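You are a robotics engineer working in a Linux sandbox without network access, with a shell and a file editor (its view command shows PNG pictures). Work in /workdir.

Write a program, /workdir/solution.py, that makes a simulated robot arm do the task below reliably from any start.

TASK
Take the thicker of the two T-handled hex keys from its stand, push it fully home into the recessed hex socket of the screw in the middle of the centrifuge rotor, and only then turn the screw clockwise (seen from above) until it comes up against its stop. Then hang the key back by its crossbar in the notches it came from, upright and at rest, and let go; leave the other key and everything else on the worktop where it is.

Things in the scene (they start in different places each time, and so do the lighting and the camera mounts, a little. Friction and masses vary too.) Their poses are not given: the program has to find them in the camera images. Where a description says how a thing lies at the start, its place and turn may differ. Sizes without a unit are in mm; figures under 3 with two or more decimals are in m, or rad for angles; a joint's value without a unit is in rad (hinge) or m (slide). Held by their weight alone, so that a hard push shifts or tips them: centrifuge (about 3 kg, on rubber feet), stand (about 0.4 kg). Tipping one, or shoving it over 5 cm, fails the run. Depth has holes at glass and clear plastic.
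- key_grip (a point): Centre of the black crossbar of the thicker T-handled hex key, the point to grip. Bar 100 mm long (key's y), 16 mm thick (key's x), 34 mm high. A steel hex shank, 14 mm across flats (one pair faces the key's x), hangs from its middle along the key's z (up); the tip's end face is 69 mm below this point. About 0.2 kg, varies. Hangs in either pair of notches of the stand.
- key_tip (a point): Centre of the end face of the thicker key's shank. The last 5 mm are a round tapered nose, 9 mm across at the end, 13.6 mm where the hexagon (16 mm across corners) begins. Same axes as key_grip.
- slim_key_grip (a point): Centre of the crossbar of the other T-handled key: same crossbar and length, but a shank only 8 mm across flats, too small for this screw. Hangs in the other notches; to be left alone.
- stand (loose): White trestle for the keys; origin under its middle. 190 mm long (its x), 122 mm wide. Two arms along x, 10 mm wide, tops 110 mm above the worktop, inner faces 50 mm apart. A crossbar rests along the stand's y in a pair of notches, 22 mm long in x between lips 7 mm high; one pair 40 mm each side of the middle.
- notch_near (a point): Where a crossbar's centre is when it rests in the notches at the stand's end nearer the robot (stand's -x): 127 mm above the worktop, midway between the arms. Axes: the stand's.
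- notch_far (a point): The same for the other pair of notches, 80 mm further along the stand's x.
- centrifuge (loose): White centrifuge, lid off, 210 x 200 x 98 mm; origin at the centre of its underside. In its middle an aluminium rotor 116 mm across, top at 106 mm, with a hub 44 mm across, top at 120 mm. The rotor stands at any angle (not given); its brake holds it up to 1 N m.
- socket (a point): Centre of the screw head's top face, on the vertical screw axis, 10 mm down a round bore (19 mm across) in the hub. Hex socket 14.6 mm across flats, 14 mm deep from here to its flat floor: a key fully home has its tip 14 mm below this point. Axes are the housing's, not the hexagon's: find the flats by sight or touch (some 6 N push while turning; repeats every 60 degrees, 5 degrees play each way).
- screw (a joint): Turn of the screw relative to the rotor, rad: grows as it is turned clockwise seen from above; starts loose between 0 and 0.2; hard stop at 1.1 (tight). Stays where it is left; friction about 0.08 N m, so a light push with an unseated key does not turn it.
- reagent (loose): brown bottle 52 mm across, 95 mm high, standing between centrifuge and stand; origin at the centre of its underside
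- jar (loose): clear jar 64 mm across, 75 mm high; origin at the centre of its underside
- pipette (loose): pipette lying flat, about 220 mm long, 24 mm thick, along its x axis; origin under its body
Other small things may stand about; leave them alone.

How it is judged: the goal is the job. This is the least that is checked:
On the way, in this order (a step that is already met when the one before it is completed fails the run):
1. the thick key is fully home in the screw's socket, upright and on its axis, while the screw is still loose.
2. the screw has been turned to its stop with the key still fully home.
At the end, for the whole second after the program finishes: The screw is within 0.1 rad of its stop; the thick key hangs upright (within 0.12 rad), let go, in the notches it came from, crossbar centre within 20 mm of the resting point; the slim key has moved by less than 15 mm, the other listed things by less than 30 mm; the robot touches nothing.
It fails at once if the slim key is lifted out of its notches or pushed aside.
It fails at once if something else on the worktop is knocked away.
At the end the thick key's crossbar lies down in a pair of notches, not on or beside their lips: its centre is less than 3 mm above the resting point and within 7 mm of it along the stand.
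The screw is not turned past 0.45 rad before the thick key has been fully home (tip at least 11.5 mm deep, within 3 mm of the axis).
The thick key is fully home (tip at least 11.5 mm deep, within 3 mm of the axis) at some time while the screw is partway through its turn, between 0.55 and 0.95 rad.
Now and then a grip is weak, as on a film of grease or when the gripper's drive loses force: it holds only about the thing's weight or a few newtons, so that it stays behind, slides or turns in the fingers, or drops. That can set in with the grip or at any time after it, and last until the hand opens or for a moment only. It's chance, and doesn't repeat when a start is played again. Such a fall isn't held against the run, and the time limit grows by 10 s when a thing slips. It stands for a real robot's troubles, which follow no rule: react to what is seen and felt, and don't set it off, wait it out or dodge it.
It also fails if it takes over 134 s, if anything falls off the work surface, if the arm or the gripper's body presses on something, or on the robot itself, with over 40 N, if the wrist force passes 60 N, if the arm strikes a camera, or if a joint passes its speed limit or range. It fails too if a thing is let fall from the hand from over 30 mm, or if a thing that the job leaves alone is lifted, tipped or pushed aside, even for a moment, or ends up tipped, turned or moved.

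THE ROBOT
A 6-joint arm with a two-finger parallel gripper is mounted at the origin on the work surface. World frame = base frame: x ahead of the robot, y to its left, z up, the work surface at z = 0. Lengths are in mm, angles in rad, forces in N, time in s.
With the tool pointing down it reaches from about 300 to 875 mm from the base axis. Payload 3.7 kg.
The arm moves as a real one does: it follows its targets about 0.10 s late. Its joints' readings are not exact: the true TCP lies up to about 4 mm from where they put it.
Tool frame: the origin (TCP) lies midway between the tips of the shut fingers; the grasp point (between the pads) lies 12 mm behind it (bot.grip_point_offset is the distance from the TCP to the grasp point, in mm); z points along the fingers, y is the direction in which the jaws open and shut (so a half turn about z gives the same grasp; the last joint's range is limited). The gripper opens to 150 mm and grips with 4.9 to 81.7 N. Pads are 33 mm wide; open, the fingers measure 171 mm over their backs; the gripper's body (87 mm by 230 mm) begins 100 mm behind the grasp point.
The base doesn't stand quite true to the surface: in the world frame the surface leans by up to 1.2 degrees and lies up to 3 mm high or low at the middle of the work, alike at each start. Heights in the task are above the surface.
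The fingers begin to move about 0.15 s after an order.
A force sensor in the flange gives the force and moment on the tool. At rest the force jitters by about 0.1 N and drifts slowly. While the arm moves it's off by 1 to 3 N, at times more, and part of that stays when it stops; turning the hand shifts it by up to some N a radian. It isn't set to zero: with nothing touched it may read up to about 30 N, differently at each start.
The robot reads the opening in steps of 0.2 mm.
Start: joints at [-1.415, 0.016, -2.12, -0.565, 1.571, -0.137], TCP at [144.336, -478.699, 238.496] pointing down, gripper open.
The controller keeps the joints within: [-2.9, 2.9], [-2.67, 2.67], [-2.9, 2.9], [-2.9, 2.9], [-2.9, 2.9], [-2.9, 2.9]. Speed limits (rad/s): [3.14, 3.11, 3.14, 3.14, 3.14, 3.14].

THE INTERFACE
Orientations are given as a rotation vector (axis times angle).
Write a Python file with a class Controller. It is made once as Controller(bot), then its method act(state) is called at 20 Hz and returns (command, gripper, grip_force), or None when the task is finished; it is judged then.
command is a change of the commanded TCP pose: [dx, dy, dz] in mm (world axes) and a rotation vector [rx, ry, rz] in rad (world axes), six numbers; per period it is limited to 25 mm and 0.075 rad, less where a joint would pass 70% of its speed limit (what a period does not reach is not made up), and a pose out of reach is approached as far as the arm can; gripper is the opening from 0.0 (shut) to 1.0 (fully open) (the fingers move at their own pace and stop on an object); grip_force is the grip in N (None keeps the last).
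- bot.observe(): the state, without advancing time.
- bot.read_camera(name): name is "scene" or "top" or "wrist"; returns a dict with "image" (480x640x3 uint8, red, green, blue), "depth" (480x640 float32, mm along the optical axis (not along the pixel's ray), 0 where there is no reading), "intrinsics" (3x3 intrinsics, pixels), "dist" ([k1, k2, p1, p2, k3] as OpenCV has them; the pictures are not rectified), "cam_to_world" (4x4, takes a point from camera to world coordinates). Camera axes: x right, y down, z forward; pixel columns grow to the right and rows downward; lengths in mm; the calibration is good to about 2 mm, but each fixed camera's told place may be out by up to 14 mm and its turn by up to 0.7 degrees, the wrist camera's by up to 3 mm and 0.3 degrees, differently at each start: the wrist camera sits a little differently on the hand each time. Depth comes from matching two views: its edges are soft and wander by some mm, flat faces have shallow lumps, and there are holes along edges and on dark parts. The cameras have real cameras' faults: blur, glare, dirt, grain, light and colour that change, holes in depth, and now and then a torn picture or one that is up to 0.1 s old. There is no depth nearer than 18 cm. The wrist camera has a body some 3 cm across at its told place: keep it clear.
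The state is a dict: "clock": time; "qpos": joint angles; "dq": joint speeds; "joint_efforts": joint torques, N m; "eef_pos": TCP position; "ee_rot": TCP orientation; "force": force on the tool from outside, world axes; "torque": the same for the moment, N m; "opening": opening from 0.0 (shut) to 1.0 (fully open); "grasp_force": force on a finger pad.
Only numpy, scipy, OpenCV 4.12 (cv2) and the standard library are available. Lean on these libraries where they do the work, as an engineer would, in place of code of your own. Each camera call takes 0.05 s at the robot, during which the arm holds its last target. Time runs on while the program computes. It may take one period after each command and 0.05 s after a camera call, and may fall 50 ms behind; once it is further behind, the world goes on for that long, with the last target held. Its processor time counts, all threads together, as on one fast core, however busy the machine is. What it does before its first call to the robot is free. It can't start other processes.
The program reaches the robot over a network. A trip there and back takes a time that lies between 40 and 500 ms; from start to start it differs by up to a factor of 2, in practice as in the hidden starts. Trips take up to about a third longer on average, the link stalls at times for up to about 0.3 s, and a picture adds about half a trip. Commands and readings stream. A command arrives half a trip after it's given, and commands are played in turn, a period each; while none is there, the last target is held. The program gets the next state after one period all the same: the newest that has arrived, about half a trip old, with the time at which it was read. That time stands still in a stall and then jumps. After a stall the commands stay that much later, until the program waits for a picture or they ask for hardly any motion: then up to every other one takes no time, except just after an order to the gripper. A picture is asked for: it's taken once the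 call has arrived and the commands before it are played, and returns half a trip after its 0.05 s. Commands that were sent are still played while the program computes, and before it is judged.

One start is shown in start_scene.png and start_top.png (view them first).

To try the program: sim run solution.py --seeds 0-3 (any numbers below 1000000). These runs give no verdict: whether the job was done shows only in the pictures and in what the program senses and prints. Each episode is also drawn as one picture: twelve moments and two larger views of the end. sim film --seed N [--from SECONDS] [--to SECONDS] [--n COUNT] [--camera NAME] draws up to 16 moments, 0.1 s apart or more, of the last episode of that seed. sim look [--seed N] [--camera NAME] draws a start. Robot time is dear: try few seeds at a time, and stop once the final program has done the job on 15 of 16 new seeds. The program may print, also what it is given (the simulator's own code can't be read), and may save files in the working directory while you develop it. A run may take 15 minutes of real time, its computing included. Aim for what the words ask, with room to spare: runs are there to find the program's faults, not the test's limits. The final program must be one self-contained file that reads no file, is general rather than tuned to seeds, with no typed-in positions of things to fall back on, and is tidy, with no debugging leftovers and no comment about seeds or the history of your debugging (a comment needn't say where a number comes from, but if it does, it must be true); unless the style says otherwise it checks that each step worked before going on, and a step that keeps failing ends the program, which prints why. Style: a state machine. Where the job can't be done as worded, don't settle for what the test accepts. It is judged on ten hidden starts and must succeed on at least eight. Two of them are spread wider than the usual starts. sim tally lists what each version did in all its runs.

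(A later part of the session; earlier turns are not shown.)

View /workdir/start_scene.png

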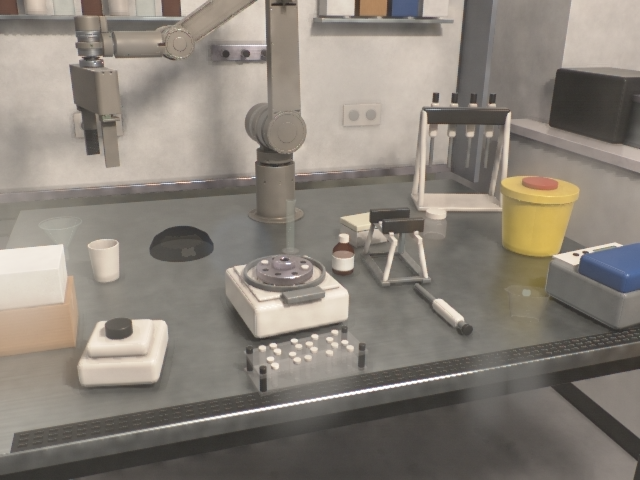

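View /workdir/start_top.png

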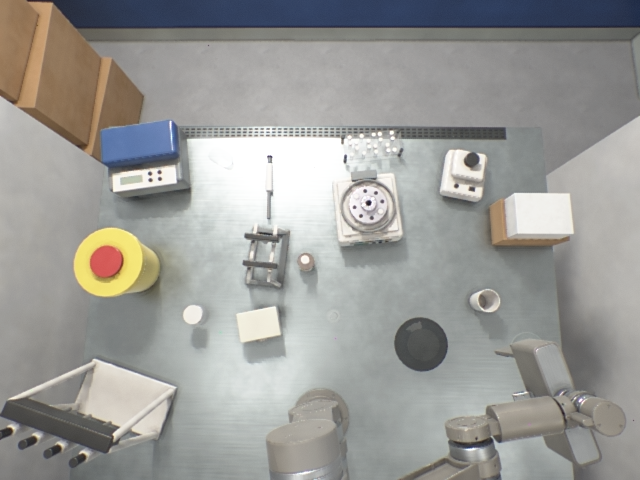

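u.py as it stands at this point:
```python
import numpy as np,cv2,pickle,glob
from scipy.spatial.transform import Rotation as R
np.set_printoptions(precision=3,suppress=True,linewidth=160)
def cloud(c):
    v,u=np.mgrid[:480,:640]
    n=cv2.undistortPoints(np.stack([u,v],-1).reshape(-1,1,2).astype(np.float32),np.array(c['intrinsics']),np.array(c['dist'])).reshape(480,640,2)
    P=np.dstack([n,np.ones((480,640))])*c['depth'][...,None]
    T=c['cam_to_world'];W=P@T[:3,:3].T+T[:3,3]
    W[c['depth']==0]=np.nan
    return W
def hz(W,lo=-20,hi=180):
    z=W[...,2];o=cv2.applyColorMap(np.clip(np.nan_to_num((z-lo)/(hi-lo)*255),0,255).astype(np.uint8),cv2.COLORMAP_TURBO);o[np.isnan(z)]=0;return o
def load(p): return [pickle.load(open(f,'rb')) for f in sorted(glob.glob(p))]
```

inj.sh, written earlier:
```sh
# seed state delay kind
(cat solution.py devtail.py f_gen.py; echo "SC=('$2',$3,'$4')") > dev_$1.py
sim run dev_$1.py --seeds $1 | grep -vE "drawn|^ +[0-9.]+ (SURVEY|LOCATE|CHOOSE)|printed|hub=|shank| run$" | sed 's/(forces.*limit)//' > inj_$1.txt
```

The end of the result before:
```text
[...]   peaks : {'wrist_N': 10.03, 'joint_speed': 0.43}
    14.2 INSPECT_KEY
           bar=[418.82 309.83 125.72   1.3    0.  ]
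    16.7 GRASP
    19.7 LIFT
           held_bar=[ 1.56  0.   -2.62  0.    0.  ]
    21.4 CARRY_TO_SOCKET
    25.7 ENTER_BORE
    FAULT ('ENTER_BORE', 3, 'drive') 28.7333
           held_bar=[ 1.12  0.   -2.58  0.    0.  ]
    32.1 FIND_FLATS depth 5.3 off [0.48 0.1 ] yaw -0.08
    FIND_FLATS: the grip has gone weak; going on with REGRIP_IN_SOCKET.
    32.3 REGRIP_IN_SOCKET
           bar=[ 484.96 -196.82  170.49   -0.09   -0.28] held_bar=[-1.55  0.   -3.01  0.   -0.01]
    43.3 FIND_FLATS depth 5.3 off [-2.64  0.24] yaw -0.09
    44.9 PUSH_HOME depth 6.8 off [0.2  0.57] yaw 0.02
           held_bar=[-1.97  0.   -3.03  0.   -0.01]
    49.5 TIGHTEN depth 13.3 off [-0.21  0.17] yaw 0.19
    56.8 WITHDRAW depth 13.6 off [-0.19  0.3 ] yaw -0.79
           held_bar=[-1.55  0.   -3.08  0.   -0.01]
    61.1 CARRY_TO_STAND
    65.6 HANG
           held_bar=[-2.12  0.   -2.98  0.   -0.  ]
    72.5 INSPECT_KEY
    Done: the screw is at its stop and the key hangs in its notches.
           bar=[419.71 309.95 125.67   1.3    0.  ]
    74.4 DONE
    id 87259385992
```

```bash
cd /workdir; bash inj.sh 12 ENTER_BORE 0.3 open; bash inj.sh 15 ENTER_BORE 0.3 open; cat inj_{12,15}.txt | grep -v weak=; python3 - <<'E'
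from u import *
L=pickle.load(open('data/r_16884245229.pkl','rb'))['log']
for l in L:
    if np.linalg.norm(l['w'][:3])>14:print(l['t'],l['state'],l['w'][:3],l['gap'],l['act'])
E
```

```bash
cd /workdir; sed -n '1,62p;520,900p' solution.py; awk 'length>120' solution.py
```

```text
seed 12: ran (65.97 s, 0.32 s of it while the program computed)
  peaks : {'wrist_N': 12.01, 'joint_speed': 0.43}
    13.9 INSPECT_KEY
           bar=[428.4  323.67 125.99   2.31   0.  ]
    16.0 GRASP
    18.7 LIFT
           held_bar=[-0.7   0.   -2.89  0.    0.  ]
    20.3 CARRY_TO_SOCKET
    24.8 ENTER_BORE
    FAULT ('ENTER_BORE', 0.3, 'open') 25.1083
    ENTER_BORE: the key left the fingers; going on with LOST_KEY.
           held_bar=[-0.74  0.   -2.88  0.    0.01]
    26.7 LOST_KEY
    28.3 REGRIP_IN_SOCKET
           bar=[ 465.7  -252.11  165.3     0.      0.04] held_bar=[  3.81   0.   -13.8    0.     0.05]
    35.1 PUSH_HOME depth 13.7 off [ 3.78 -0.26] yaw 0.00
           held_bar=[  3.59   0.   -13.77   0.     0.06]
    37.3 TIGHTEN depth 14.2 off [ 0.38 -0.62] yaw -0.05
    45.3 WITHDRAW depth 14.2 off [-0.29 -0.2 ] yaw -1.11
           held_bar=[  3.79   0.   -13.74   0.     0.04]
    49.7 CARRY_TO_STAND
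    55.3 HANG
           held_bar=[  3.66   0.   -13.76   0.     0.05]
    62.5 INSPECT_KEY
    Done: the screw is at its stop and the key hangs in its notches.
           bar=[429.8  323.78 125.97   2.3    0.  ]
    64.4 DONE
    id 92165117587
seed 15: ran (72.71 s, 0.47 s of it while the program computed)
  peaks : {'wrist_N': 15.9, 'joint_speed': 0.43}
    14.8 INSPECT_KEY
           bar=[391.63 280.97 125.54   1.93   0.  ]
    17.2 GRASP
    19.9 LIFT
           held_bar=[-0.05  0.   -2.97  0.    0.  ]
    21.6 CARRY_TO_SOCKET
    25.8 ENTER_BORE
    FAULT ('ENTER_BORE', 0.3, 'open') 26.125
    ENTER_BORE: the key left the fingers; going on with LOST_KEY.
           held_bar=[-0.11  0.   -3.04  0.    0.  ]
    27.6 LOST_KEY
    29.2 REGRIP_IN_SOCKET
           bar=[648.83 -62.07 164.17   0.05   0.06] held_bar=[ 1.36  0.   -5.42  0.    0.  ]
    35.7 FIND_FLATS depth 5.0 off [3.47 0.02] yaw 0.05
    38.0 PUSH_HOME depth 6.4 off [0.39 0.66] yaw 0.30
           held_bar=[ 1.17  0.   -5.37  0.    0.  ]
    42.9 TIGHTEN depth 14.1 off [0.64 0.18] yaw 0.37
    53.2 WITHDRAW depth 14.1 off [0.49 0.25] yaw -0.86
           held_bar=[ 1.26  0.   -5.44  0.    0.  ]
    57.7 CARRY_TO_STAND
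    62.6 HANG
           held_bar=[ 1.31  0.   -5.35  0.    0.01]
    69.3 INSPECT_KEY
    Done: the screw is at its stop and the key hangs in its notches.
           bar=[392.58 281.35 125.66   1.93   0.  ]
    71.1 DONE
    id 69645410899
1.75 LOCATE_SOCKET [ -8.082 -11.503   2.618] 150.05900000000003 [ 168.717 -459.318  247.211   -1.322    0.   ]
1.8 LOCATE_SOCKET [ -8.193 -11.798   1.711] 150.05900000000003 [ 174.856 -454.573  246.641   -1.334    0.   ]
2.0667 LOCATE_SOCKET [ -8.121 -12.11    1.195] 150.05900000000003 [ 220.986 -418.01   241.766   -1.415   -0.   ]
2.1167 LOCATE_SOCKET [ -7.352 -12.314   1.89 ] 150.05900000000003 [ 231.335 -409.814  240.689   -1.433   -0.   ]
2.1667 LOCATE_SOCKET [ -7.39  -12.106   0.32 ] 150.05900000000003 [ 242.079 -401.303  239.566   -1.452   -0.   ]
2.1917 LOCATE_SOCKET [ -6.003 -12.844   0.091] 150.05900000000003 [ 247.586 -396.938  238.99    -1.461   -0.   ]
7.55 LOCATE_SOCKET [ -6.602 -12.545   0.834] 150.05900000000003 [ 510.375 -188.672  172.968   -1.093   -0.002]
8.0 LOCATE_SOCKET [ -6.042 -12.944   0.232] 150.05900000000003 [ 510.465 -188.464  173.065   -0.505   -0.002]
8.05 LOCATE_SOCKET [ -5.411 -13.492   1.427] 150.05900000000003 [ 510.472 -188.432  173.059   -0.437   -0.002]
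8.15 LOCATE_SOCKET [ -6.699 -12.537   1.708] 150.05900000000003 [ 510.494 -188.371  173.059   -0.301   -0.002]
8.2 LOCATE_SOCKET [ -6.47  -12.577   1.485] 150.05900000000003 [ 510.509 -188.34   173.062   -0.233   -0.002]
8.25 LOCATE_SOCKET [ -7.258 -13.456   1.258] 150.05900000000003 [ 510.525 -188.313  173.067   -0.165   -0.002]
8.3 LOCATE_SOCKET [ -6.355 -13.942   0.478] 150.05900000000003 [ 510.539 -188.284  173.067   -0.097   -0.002]
8.35 LOCATE_SOCKET [ -6.222 -13.688   1.001] 150.05900000000003 [ 510.554 -188.258  173.072   -0.03    -0.002]
8.3917 LOCATE_SOCKET [ -5.703 -14.827  -0.238] 150.05900000000003 [ 510.567 -188.238  173.075    0.026   -0.002]
8.4417 LOCATE_SOCKET [ -4.902 -13.324   0.613] 150.05900000000003 [ 510.58  -188.209  173.076    0.092   -0.002]
8.4917 LOCATE_SOCKET [ -4.299 -14.259  -1.105] 150.05900000000003 [ 510.591 -188.186  173.075    0.157   -0.002]
8.5417 LOCATE_SOCKET [ -4.596 -13.89    0.922] 150.05900000000003 [ 510.604 -188.163  173.077    0.222   -0.002]
8.5917 LOCATE_SOCKET [ -4.56  -13.643   0.389] 150.05900000000003 [ 510.615 -188.14   173.075    0.285   -0.002]
8.6417 LOCATE_SOCKET [ -5.23  -13.177   0.997] 150.05900000000003 [ 510.626 -188.12   173.076    0.348   -0.002]
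8.6667 LOCATE_SOCKET [ -5.929 -13.886   0.947] 150.05900000000003 [ 510.633 -188.11   173.077    0.379   -0.002]
8.7167 LOCATE_SOCKET [ -5.889 -14.718   1.095] 150.05900000000003 [ 510.642 -188.092  173.077    0.439   -0.002]
8.7667 LOCATE_SOCKET [ -4.928 -13.194   0.612] 150.05900000000003 [ 510.652 -188.075  173.077    0.498   -0.002]
8.8167 LOCATE_SOCKET [ -3.669 -13.931  -0.066] 150.05900000000003 [ 510.659 -188.059  173.078    0.556   -0.002]
8.8667 LOCATE_SOCKET [ -3.991 -14.187  -0.614] 150.05900000000003 [ 510.666 -188.044  173.078    0.612   -0.002]
8.9167 LOCATE_SOCKET [ -4.715 -14.043   0.134] 150.05900000000003 [ 510.673 -188.032  173.078    0.666   -0.002]
8.9667 LOCATE_SOCKET [ -3.457 -14.717   1.044] 150.05900000000003 [ 510.679 -188.018  173.078    0.719   -0.002]
9.05 LOCATE_SOCKET [ -4.682 -13.408   1.265] 150.05900000000003 [ 510.687 -188.005  173.077    0.802   -0.002]
9.1 LOCATE_SOCKET [ -4.353 -14.549   0.977] 150.05900000000003 [ 510.691 -187.997  173.077    0.849   -0.002]
9.1417 LOCATE_SOCKET [ -3.967 -14.253   1.383] 150.05900000000003 [ 510.695 -187.991  173.078    0.886   -0.001]
9.1917 LOCATE_SOCKET [ -4.48  -14.865   0.105] 150.05900000000003 [ 510.697 -187.982  173.076    0.929   -0.001]
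9.35 LOCATE_SOCKET [ -3.355 -14.021   1.256] 150.05900000000003 [ 510.589 -187.914  172.974    1.047   -0.001]
9.4 LOCATE_SOCKET [ -4.229 -14.003   0.28 ] 150.05900000000003 [ 510.564 -187.898  172.949    1.079   -0.001]
9.4417 LOCATE_SOCKET [ -4.679 -14.738   0.749] 150.05900000000003 [ 510.546 -187.886  172.934    1.103   -0.001]
9.4417 LOCATE_SOCKET [ -4.679 -14.738   0.749] 150.05900000000003 [ 510.546 -187.886  172.934    1.103   -0.001]
9.475 LOCATE_SOCKET [ -3.699 -13.463   1.174] 150.05900000000003 [ 510.531 -187.882  172.921    1.121   -0.001]
9.525 LOCATE_SOCKET [ -3.442 -14.015   1.255] 150.05900000000003 [ 510.512 -187.867  172.901    1.145   -0.001]
9.575 LOCATE_SOCKET [ -3.047 -14.044   1.253] 150.05900000000003 [ 510.496 -187.858  172.886    1.165   -0.001]
29.7083 LOST_KEY [-9.407  2.386 20.97 ] 0.44200000000000006 [ 502.311 -196.82   197.564   -0.072   -0.004]
29.7833 LOST_KEY [-12.822   2.368  27.41 ] 0.44200000000000006 [ 503.105 -197.627  196.931   -0.073   -0.007]
29.8333 LOST_KEY [-13.048   2.536  27.672] 0.44200000000000006 [ 503.52  -197.946  196.938   -0.073   -0.009]
29.8833 LOST_KEY [-13.802   2.73   30.69 ] 0.44200000000000006 [ 503.83  -198.142  196.879   -0.073   -0.01 ]
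29.9 LOST_KEY [-13.388   2.847  30.778] 0.44200000000000006 [ 503.91  -198.192  196.874   -0.073   -0.011]
29.95 LOST_KEY [-13.52    2.757  30.831] 0.44200000000000006 [ 504.043 -198.276  196.887   -0.073   -0.011]
30.0 LOST_KEY [-13.561   2.683  30.575] 0.44200000000000006 [ 504.061 -198.313  196.9     -0.073   -0.011]
30.0583 LOST_KEY [-13.031   1.463  28.86 ] 1.7680000000000002 [ 504.033 -198.372  196.888   -0.073   -0.011]
30.1083 LOST_KEY [-10.915  -0.046  21.277] 7.514 [ 503.78  -198.46   196.625   -0.073   -0.011]
30.1583 LOST_KEY [-8.348 -0.255 15.924] 15.47 [ 503.351 -198.243  195.853   -0.073   -0.009]
42.2 TIGHTEN [-4.814  2.462 13.079] 15.911999999999999 [ 502.966 -196.738  164.878   -0.867   -0.003]
42.25 TIGHTEN [-4.593  1.861 13.152] 15.911999999999999 [ 502.956 -196.747  164.879   -0.885   -0.003]
42.5 TIGHTEN [-4.148  2.712 13.309] 15.911999999999999 [ 502.896 -196.789  164.874   -0.973   -0.003]
42.55 TIGHTEN [-4.794  2.602 13.246] 15.911999999999999 [ 502.884 -196.793  164.872   -0.99    -0.003]
42.65 TIGHTEN [-4.152  2.221 13.247] 15.911999999999999 [ 502.858 -196.793  164.865   -1.025   -0.003]
42.7 TIGHTEN [-4.798  2.4   13.937] 15.911999999999999 [ 502.846 -196.788  164.865   -1.042   -0.003]
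42.75 TIGHTEN [-4.517  2.151 13.242] 15.911999999999999 [ 502.835 -196.784  164.862   -1.056   -0.003]
42.85 TIGHTEN [-4.376  1.922 13.917] 15.911999999999999 [ 502.812 -196.784  164.859   -1.087   -0.003]
42.9 TIGHTEN [-3.746  2.315 14.089] 15.911999999999999 [ 502.798 -196.783  164.856   -1.104   -0.003]
43.0083 TIGHTEN [-3.652  1.955 14.007] 15.911999999999999 [ 502.766 -196.782  164.848   -1.142   -0.003]
43.0583 TIGHTEN [-3.865  2.467 13.526] 15.911999999999999 [ 502.734 -196.772  164.861   -1.159   -0.003]
```

```text
"""Tighten the centrifuge's rotor screw with the thick T-handled hex key, then hang the key back.

A fixed camera finds the centrifuge and the stand roughly, the wrist camera's depth finds the
socket and the key finely, and the socket's flats, its floor and the screw's stop are found by touch.

Units are mm, rad, N, N m and s. Work is done in the bench frame, which is the world frame turned
and shifted so that z is the height over the worktop. A pose is [x, y, z, yaw, pitch] of the hand frame (origin at the
grasp point, x towards the wrist camera, z up the fingers) or, while the key is held, of the key
(origin at the crossbar's centre, x along the crossbar, z up the shank).
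"""
from collections import Counter, deque
from enum import Enum, auto

import cv2
import numpy as np
from scipy import ndimage
from scipy.optimize import least_squares
from scipy.spatial.transform import Rotation

PERIOD = 0.05
X, Y, Z, YAW, PITCH = range(5)

# The things, as the task describes them.
BAR_LENGTH, BAR_THICKNESS, BAR_HEIGHT = 100.0, 16.0, 34.0
KEY_LENGTH = 69.0           # crossbar's centre to the tip
NOTCH_OFFSET = 40.0         # stand's middle to a pair of notches
NOTCH_HEIGHT = 127.0        # a resting crossbar's centre
HUB_HEIGHT, HUB_RADIUS = 120.0, 22.0
ROTOR_HEIGHT, ROTOR_RADIUS = 106.0, 58.0
BORE_DEPTH, SOCKET_DEPTH, NOSE_LENGTH = 10.0, 14.0, 5.0
ROOM_ON_STAND = (38.0, 0.0)     # empty space beside and below a crossbar's centre
ROOM_IN_SOCKET = (75.0, 22.0)
SCREW_TRAVEL = (0.9, 1.1)   # least and most turn from loose to the stop
SCREW_FRICTION = 0.08
HEX_PLAY = np.radians(5)

# The robot.
FULL_OPENING = 150.0
WORK_AREA = (525, 0), (750, 1200)   # centre and size of the rectangle about its reach
EASY_REACH = 560.0          # the middle of its reach
WRIST_TURN = 2.6            # how far the hand may turn from pointing away from the base
TIP_LEVER = 0.295           # m from the force sensor to the held key's tip
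MAX_DELAY = 0.75            # from giving a command to reading its effect, stalls apart
COMPLIANCE = 0.055          # mm/s per N; more makes the delayed force loop swing

# How the job is done.
GRIP_FORCE = 45.0
GRIP_RAISE = 3.0            # gripping a little high keeps the crossbar in the wrist camera's depth range
CLEAR_OPENING = 46.0        # clears the crossbar and stays clear of the other key
SOCKET_OPENING = 140.0      # clears a key that leans in the bore
LYING_RAISE = 8.0           # keeps the fingertips off the worktop when gripping a lying key
LYING_SLACK = 14.0          # extra opening for the same
RIGHTING_TILT = 0.7         # tilted this far from flat, a key set on its notches swings upright by itself
TRAVEL_HEIGHT = 190.0       # of the empty hand
CARRY_HEIGHT = 242.0        # of the held key
SLIDE_ROOM = 28.0           # the key cannot hang lower than this in the fingers without falling out
SEARCH_PUSH, HOME_PUSH, HOLD_PUSH = 6.0, 12.0, 5.0
HOME_DEPTH = 13.0
SLIP = 2.5                  # a shift in the fingers that is more than measuring noise
STOP_TORQUE = 0.06          # rise over the running friction that marks the stop
MAX_TRIES = 4

        return (yield from self.wait_for(lambda: abs(self.gap() - opening) < 3, 3.0))

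    def close_on(self, width):
        """Shut the fingers; True if they stop firmly at the expected width."""
        self.opening = 0.0
        yield from self.wait_for(lambda: self.state["grasp_force"] > 0.8 * GRIP_FORCE or self.gap() < 2, 2.0)
        return self.grips(width)

    def grips(self, width=BAR_THICKNESS):
        return abs(self.gap() - width) < 1.5 and self.state["grasp_force"] > 0.4 * GRIP_FORCE


class WristCamera:
    """Depth pictures as points, with a correction for how the camera really sits on the hand."""

    def __init__(self, bot, arm):
        self.bot, self.arm = bot, arm
        self.told_mount = None
        self.correction = np.eye(4)
        self.hand = np.eye(4)

    def shoot(self):
        """Points in the hand frame, once the arm is still. `hand` is then that frame in the world."""
        yield from self.arm.wait(0.4)
        shot = self.bot.read_camera("wrist")
        yield from self.arm.wait(PERIOD)
        if self.told_mount is None:
            self.told_mount = np.linalg.inv(self.arm.tool() @ self.arm.hand_in_tool) @ shot["cam_to_world"]
        self.hand = shot["cam_to_world"] @ np.linalg.inv(self.told_mount)
        return apply(self.correction @ self.told_mount, camera_points(shot, fill=5))

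    def to_bench(self, points):
        return apply(np.linalg.inv(self.arm.bench) @ self.hand, points)

    def eye(self):
        """The camera's place in the hand frame."""
        return (self.correction @ self.told_mount)[:3, 3]

    def calibrate(self, views, hub_guess):
        """Correct the mount from two (hand, points) views of the hub, half a turn apart.

        What turns with the hand is the camera's error; what stays is real. Returns the worktop's
        normal and the hub's centre in the world frame.
        """
        normals = np.array([[*-fit_worktop(apply(hand, points))[:2], 1] for hand, points in views])
        hand = views[0][0]
        lean = hand[:3, :3].T @ (normals[0] - normals[1]) / 2
        untilt = transform(turn_up_to(lean + [0, 0, 1]).inv())
        hubs = np.array([measure_hub(apply(hand @ untilt, points), hub_guess) for hand, points in views])
        offset = hand[:3, :3].T @ (hubs[0] - hubs[1]) / 2
        if np.linalg.norm(offset) > 8:
            raise NotSeen("the two views of the hub disagree")
        self.correction = transform(translation=-offset) @ untilt @ self.correction
        return normals.mean(axis=0), hubs.mean(axis=0)


# ---------------------------------------------------------------- the job

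class State(Enum):
    SURVEY = auto()
    LOCATE_SOCKET = auto()
    CHOOSE_KEY = auto()
    INSPECT_KEY = auto()
    GRASP = auto()
    LIFT = auto()
    CARRY_TO_SOCKET = auto()
    ENTER_BORE = auto()
    FIND_FLATS = auto()
    PUSH_HOME = auto()
    TIGHTEN = auto()
    WITHDRAW = auto()
    REGRIP_IN_SOCKET = auto()
    CARRY_TO_STAND = auto()
    HANG = auto()
    LOST_KEY = auto()
    FIND_FALLEN_KEY = auto()
    PICK_UP = auto()
    MOVE_INTO_THE_OPEN = auto()
    RIGHT_KEY = auto()
    DONE = auto()


class Controller:
    """The state machine. Each state is the generator method of its name, which returns the next state."""

    def __init__(self, bot):
        self.bot = bot
        self.arm = self.camera = self.commands = None
        self.state = State.SURVEY
        self.failures = Counter()
        self.overview = self.rotor_guess = self.stand_guess = None
        self.bare_rotor = None      # points of the centrifuge before anything could fall on it
        self.socket = None          # centre of the screw head's top face
        self.key = None             # the thick key's pose when last seen out of the hand
        self.rest = None            # the thick key's pose in its notches
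        self.loose_yaw = None       # the key's yaw when it went home
        self.tight = False
        self.surroundings = None    # points about the fallen key

    def act(self, state):
        if self.commands is None:
            self.arm = Arm(state, self.bot.grip_point_offset)
            self.camera = WristCamera(self.bot, self.arm)
            self.commands = self.run()
        self.arm.update(state)
        command = next(self.commands, None)
        if command is None:
            return None
        return command, self.arm.opening / FULL_OPENING, GRIP_FORCE

    def run(self):
        while self.state is not State.DONE:
            try:
                self.state = yield from getattr(self, self.state.name.lower())()
                continue
            except StepFailed as failure:
                reason, resume = str(failure), failure.resume
            except NotSeen as failure:
                reason, resume = str(failure), self.state
            except KeyLost:
                reason, resume = "the key left the fingers", State.LOST_KEY
                self.key = self.arm.last_gripped()
                self.arm.hold(None)
            self.failures[self.state] += 1
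            if self.failures[self.state] >= MAX_TRIES:
                print(f"Giving up, {self.state.name} keeps failing: {reason}.")
                return
            print(f"{self.state.name}: {reason}; going on with {resume.name}.")
            self.state = resume
        print("Done: the screw is at its stop and the key hangs in its notches.")

    # Helpers

    def look(self):
        return self.camera.to_bench((yield from self.camera.shoot()))

    def look_at_bar(self, guess, room=ROOM_ON_STAND):
        """Measure a free-standing key with the camera straight above it."""
        eye = self.camera.eye()
        yield from self.arm.move(shifted(make_pose(guess[:3], guess[YAW]), -eye[X], -eye[Y], 58))
        return measure_bar((yield from self.look()), guess, room)

    def look_in_hand(self):
        """Measure the key in the hand and steer by that. Returns how far it has slipped since last seen."""
        for _ in range(2):
            try:
                held = measure_held_bar((yield from self.camera.shoot()))
            except NotSeen:
                continue
            slip = np.linalg.norm((held - self.arm.held) * [1, 1, 1, 0, KEY_LENGTH])
            self.arm.hold(held)
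            return slip
        return np.inf

    def take(self, grip, width, opening):
        """Come down to a hand pose and close on something `width` wide; True if the grip is sound."""
        self.arm.opening = opening
        yield from self.arm.move(shifted(grip, z=45))
        yield from self.arm.set_fingers(opening)
        yield from self.arm.move(grip, speed=120)
        yield from self.arm.wait(0.2)
        if (yield from self.arm.close_on(width)):
            return True
        yield from self.let_go(opening)
        return False

    def take_upright(self, key, opening, retry):
        if not (yield from self.take(shifted(key, z=GRIP_RAISE), BAR_THICKNESS, opening)):
            raise StepFailed("the fingers did not close firmly on the crossbar", retry)
        self.arm.hold(make_pose([0, 0, -GRIP_RAISE], 0))

    def take_lying(self, grip, width):
        yield from self.arm.move(at_height(grip, TRAVEL_HEIGHT))
        if not (yield from self.take(grip, width, width + LYING_SLACK)):
            raise StepFailed("the fingers did not close firmly on the fallen key", State.FIND_FALLEN_KEY)
        self.arm.hold(to_pose(np.linalg.inv(to_matrix(grip)) @ to_matrix(self.key)))

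    def let_go(self, opening=CLEAR_OPENING):
        self.arm.hold(None)
        yield from self.arm.set_fingers(opening)
        yield from self.arm.move(shifted(self.arm.pose, z=55), speed=150)

    def set_down(self, height):
        """Lower the held key from rest until it touches, which is expected at `height`."""
        arm = self.arm
        while arm.push() < 3.5 and arm.actual()[Z] > height - 2:
            yield from arm.feel(7.0, sink=5.0 if arm.pose[Z] > height + 1 else 1.5)

    def carry(self, goal):
        """Take the key up, across and down."""
        yield from self.arm.move(at_height(self.arm.pose, CARRY_HEIGHT), acceleration=500)
        yield from self.arm.move(at_height(goal, CARRY_HEIGHT), acceleration=500)
        yield from self.arm.move(goal, acceleration=500)

    def hangs(self, key):
        error = in_frame(self.rest, key[:3])
        return abs(error[X]) < 12 and abs(error[Y]) < 5 and abs(error[Z]) < 2 and abs(key[PITCH]) < 0.05

    def look_for_standing_key(self, guess, room):
        """Measure a key that was left upright; if it is not there, it must have fallen over."""
        for _ in range(2):
            try:
                self.key = yield from self.look_at_bar(guess, room)
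                return
            except NotSeen:
                self.key = guess
        raise StepFailed("the key is not where it was left", State.FIND_FALLEN_KEY)

    def look_for_lying_key(self, view, size, cell):
        yield from self.arm.move(at_height(self.arm.pose, max(self.arm.pose[Z], TRAVEL_HEIGHT)))
        yield from self.arm.move(view)
        points = solid((yield from self.look()))
        self.key = measure_lying_key(points, self.bare_rotor, self.key, size, cell)
        return points

    def depth(self):
        """How far the key's tip is below the screw head's top."""
        return self.socket[Z] + KEY_LENGTH - self.arm.actual()[Z]

    def ordered_depth(self):
        return self.socket[Z] + KEY_LENGTH - self.arm.pose[Z]

    def over_socket(self, depth, yaw):
        return make_pose(self.socket + [0, 0, KEY_LENGTH - depth], yaw)

    def entry_yaw(self):
        """A yaw that leaves the last joint room both to search and to tighten."""
        return bearing(self.socket) + 0.3

    def back_out(self):
        """Lift a key that is not seated straight out of the bore."""
        yield from self.arm.move(shifted(self.arm.pose, z=self.ordered_depth() + BORE_DEPTH + 15), speed=30)

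    def require_grip(self):
        if not self.arm.grips():
            raise StepFailed("the grip has gone weak", State.REGRIP_IN_SOCKET)

    def unload(self):
        """Ease off until the key only rests where it is."""
        for _ in range(round(1.0 / PERIOD)):
            yield from self.arm.feel(2.0, turn=self.arm.untwist())

    # States

    def survey(self):
        """Find the centrifuge and the stand roughly, with the other fixed camera if one fails."""
        shot = self.bot.read_camera(("top", "scene")[self.failures[self.state] % 2])
        yield from self.arm.wait(PERIOD)
        self.overview = HeightMap(apply(shot["cam_to_world"], camera_points(shot)), *WORK_AREA)
        self.rotor_guess = self.overview.find_rotor()
        place, yaw = self.overview.find_stand()
        self.stand_guess = make_pose([*place, NOTCH_HEIGHT], hand_yaw(yaw + np.pi / 2, place, 0.5))
        return State.LOCATE_SOCKET

    def locate_socket(self):
        """View the hub at two opposite yaws, which also calibrates the camera and the force sensor."""
        arm = self.arm
        height = 172 + 15 * self.failures[self.state]
        view = make_pose([*self.rotor_guess, height], bearing(self.rotor_guess) - np.pi / 2)
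        yield from arm.move(at_height(view, TRAVEL_HEIGHT + 20))
        yield from arm.arrive(view)
        points = yield from self.camera.shoot()
        views, start = [(self.camera.hand, points)], arm.state["clock"]
        yield from arm.move(make_pose(view[:3], view[YAW] + np.pi))
        points = yield from self.camera.shoot()
        views.append((self.camera.hand, points))
        arm.learn_bias(start)
        normal, hub = self.camera.calibrate(views, self.rotor_guess)
        arm.level(normal, hub - [0, 0, HUB_HEIGHT])
        self.socket = apply(np.linalg.inv(arm.bench), hub) - [0, 0, BORE_DEPTH]
        self.bare_rotor = np.vstack([solid(apply(np.linalg.inv(arm.bench) @ hand, seen)) for hand, seen in views])
        self.stand_guess[:2] += self.socket[:2] - self.rotor_guess      # the fixed camera's error
        return State.CHOOSE_KEY

    def choose_key(self):
        """Look at both shanks from beyond one end of the stand and pick the thick one."""
        tries = self.failures[self.state]
        views = [shifted(self.stand_guess, -self.camera.eye()[X], side * (170 - 15 * tries)) for side in (-1, 1)]
        views = [view for view in views if self.overview.tallest(view[:2], 110) < TRAVEL_HEIGHT - 25]
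        if not views:
            raise NotSeen("there is no room to look at the shanks")
        views.sort(key=lambda view: abs(np.hypot(*view[:2]) - EASY_REACH))
        yield from self.arm.move(at_height(self.arm.pose, TRAVEL_HEIGHT))
        yield from self.arm.arrive(at_height(views[tries % len(views)], TRAVEL_HEIGHT))
        points = yield from self.look()
        keys = [measure_bar(points, shifted(self.stand_guess, y=y)) for y in (-NOTCH_OFFSET, NOTCH_OFFSET)]
        widths = [shank_width(points, self.camera.to_bench(self.camera.eye()), key) for key in keys]
        if not (min(widths) > 4 and 12 < max(widths) < 25 and np.ptp(widths) > 3.5):
            raise NotSeen(f"the shanks look {widths[0]:.0f} and {widths[1]:.0f} mm wide")
        self.key = keys[np.argmax(widths)]
        return State.INSPECT_KEY

    def inspect_key(self):
        """Measure the thick key on the stand: to grasp it, or to see that it hangs as it should."""
        if self.rest is None:
            self.key = yield from self.look_at_bar(self.key)
            self.rest = make_pose(self.key[:3], self.key[YAW])
        else:
            yield from self.look_for_standing_key(self.rest, ROOM_ON_STAND)
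        if self.tight and self.hangs(self.key):
            return State.DONE
        if self.tight:
            raise StepFailed("the key does not hang in its notches", State.GRASP)
        return State.GRASP

    def grasp(self):
        yield from self.take_upright(self.key, CLEAR_OPENING, State.INSPECT_KEY)
        return State.LIFT

    def lift(self):
        """Raise the key a little and see that it came along before it leaves the stand."""
        start = self.arm.pose
        yield from self.arm.move(shifted(start, z=16), acceleration=250)
        if (yield from self.look_in_hand()) > SLIP + 1 or not self.arm.grips():
            yield from self.arm.move(at_height(self.arm.pose, start[Z] + 1), speed=30)
            yield from self.let_go()
            raise StepFailed("the key slipped in the fingers", State.INSPECT_KEY)
        return State.CARRY_TO_STAND if self.tight else State.CARRY_TO_SOCKET

    def carry_to_socket(self):
        yield from self.carry(self.over_socket(-BORE_DEPTH - SLIDE_ROOM, self.entry_yaw()))
        return State.ENTER_BORE

    def enter_bore(self):
        """Lower the key until its hexagon lands on the screw head, or goes straight in."""
        arm = self.arm
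        if np.isinf((yield from self.look_in_hand())):
            raise NotSeen("the crossbar cannot be seen in the hand")
        yield from arm.tare()
        yield from arm.move(self.over_socket(-BORE_DEPTH - 1, self.entry_yaw()), acceleration=400)
        while arm.push() < SEARCH_PUSH / 2 and self.depth() < NOSE_LENGTH + 2.5:
            yield from arm.feel(SEARCH_PUSH, sink=6.0 if self.ordered_depth() < NOSE_LENGTH - 1 else 1.5)
        if self.depth() < NOSE_LENGTH - 2:
            yield from self.look_in_hand()
        if self.depth() < NOSE_LENGTH - 2:
            yield from self.back_out()
            raise StepFailed("the key's nose missed the socket", State.ENTER_BORE)
        return State.PUSH_HOME if self.depth() >= NOSE_LENGTH + 2.5 else State.FIND_FLATS

    def find_flats(self):
        """Push lightly and turn anticlockwise, rubbing to and fro across the axis, until the key drops."""
        arm = self.arm
        yield from arm.wait(0.3)
        ledge, first_yaw, direction = self.depth(), arm.pose[YAW], 1
        if first_yaw > self.entry_yaw() + 0.6:
            direction = -1
        for tick in range(round(18 / PERIOD)):
            self.require_grip()
            drop = self.depth() - ledge
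            if drop > 1.0:
                return State.PUSH_HOME
            ledge += 0.02 * drop
            if direction * (arm.pose[YAW] - first_yaw) > 1.25:
                first_yaw, direction = arm.pose[YAW], -direction
            if drop > 0.4:
                yield from arm.feel(SEARCH_PUSH, sink=1.5, wobble=rub(tick))
            else:
                yield from arm.feel(SEARCH_PUSH, turn=0.17 * direction, wobble=rub(tick))
        yield from self.back_out()
        raise StepFailed("the hexagon did not drop in", State.ENTER_BORE)

    def push_home(self):
        """Push down, yielding to any twist, until the floor is felt; then see that the key itself is deep."""
        arm = self.arm
        for _ in range(round(12 / PERIOD)):
            self.require_grip()
            if (self.depth() > HOME_DEPTH and arm.push() > HOME_PUSH / 2) or self.depth() > SOCKET_DEPTH + 2:
                break
            free = self.ordered_depth() < SOCKET_DEPTH - 1 and abs(arm.twist()) < 0.035
            yield from arm.feel(HOME_PUSH, sink=4.0 if free else 1.2, turn=arm.untwist())
        if (yield from self.look_in_hand()) > SLIP:
            raise StepFailed("the key slid in the fingers", State.REGRIP_IN_SOCKET)
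        if self.depth() < HOME_DEPTH:
            raise StepFailed("the key stuck short of the socket's floor", State.FIND_FLATS)
        if self.loose_yaw is None:
            self.loose_yaw = arm.actual()[YAW]
        return State.TIGHTEN

    def tighten(self):
        """Turn clockwise, slowly where the stop may come, until the moment rises over the friction."""
        arm = self.arm
        return np.linalg.norm(np.moveaxis(np.indices(self.grid.shape), 0, -1) * self.cell + self.corner - place, axis=-1)
```

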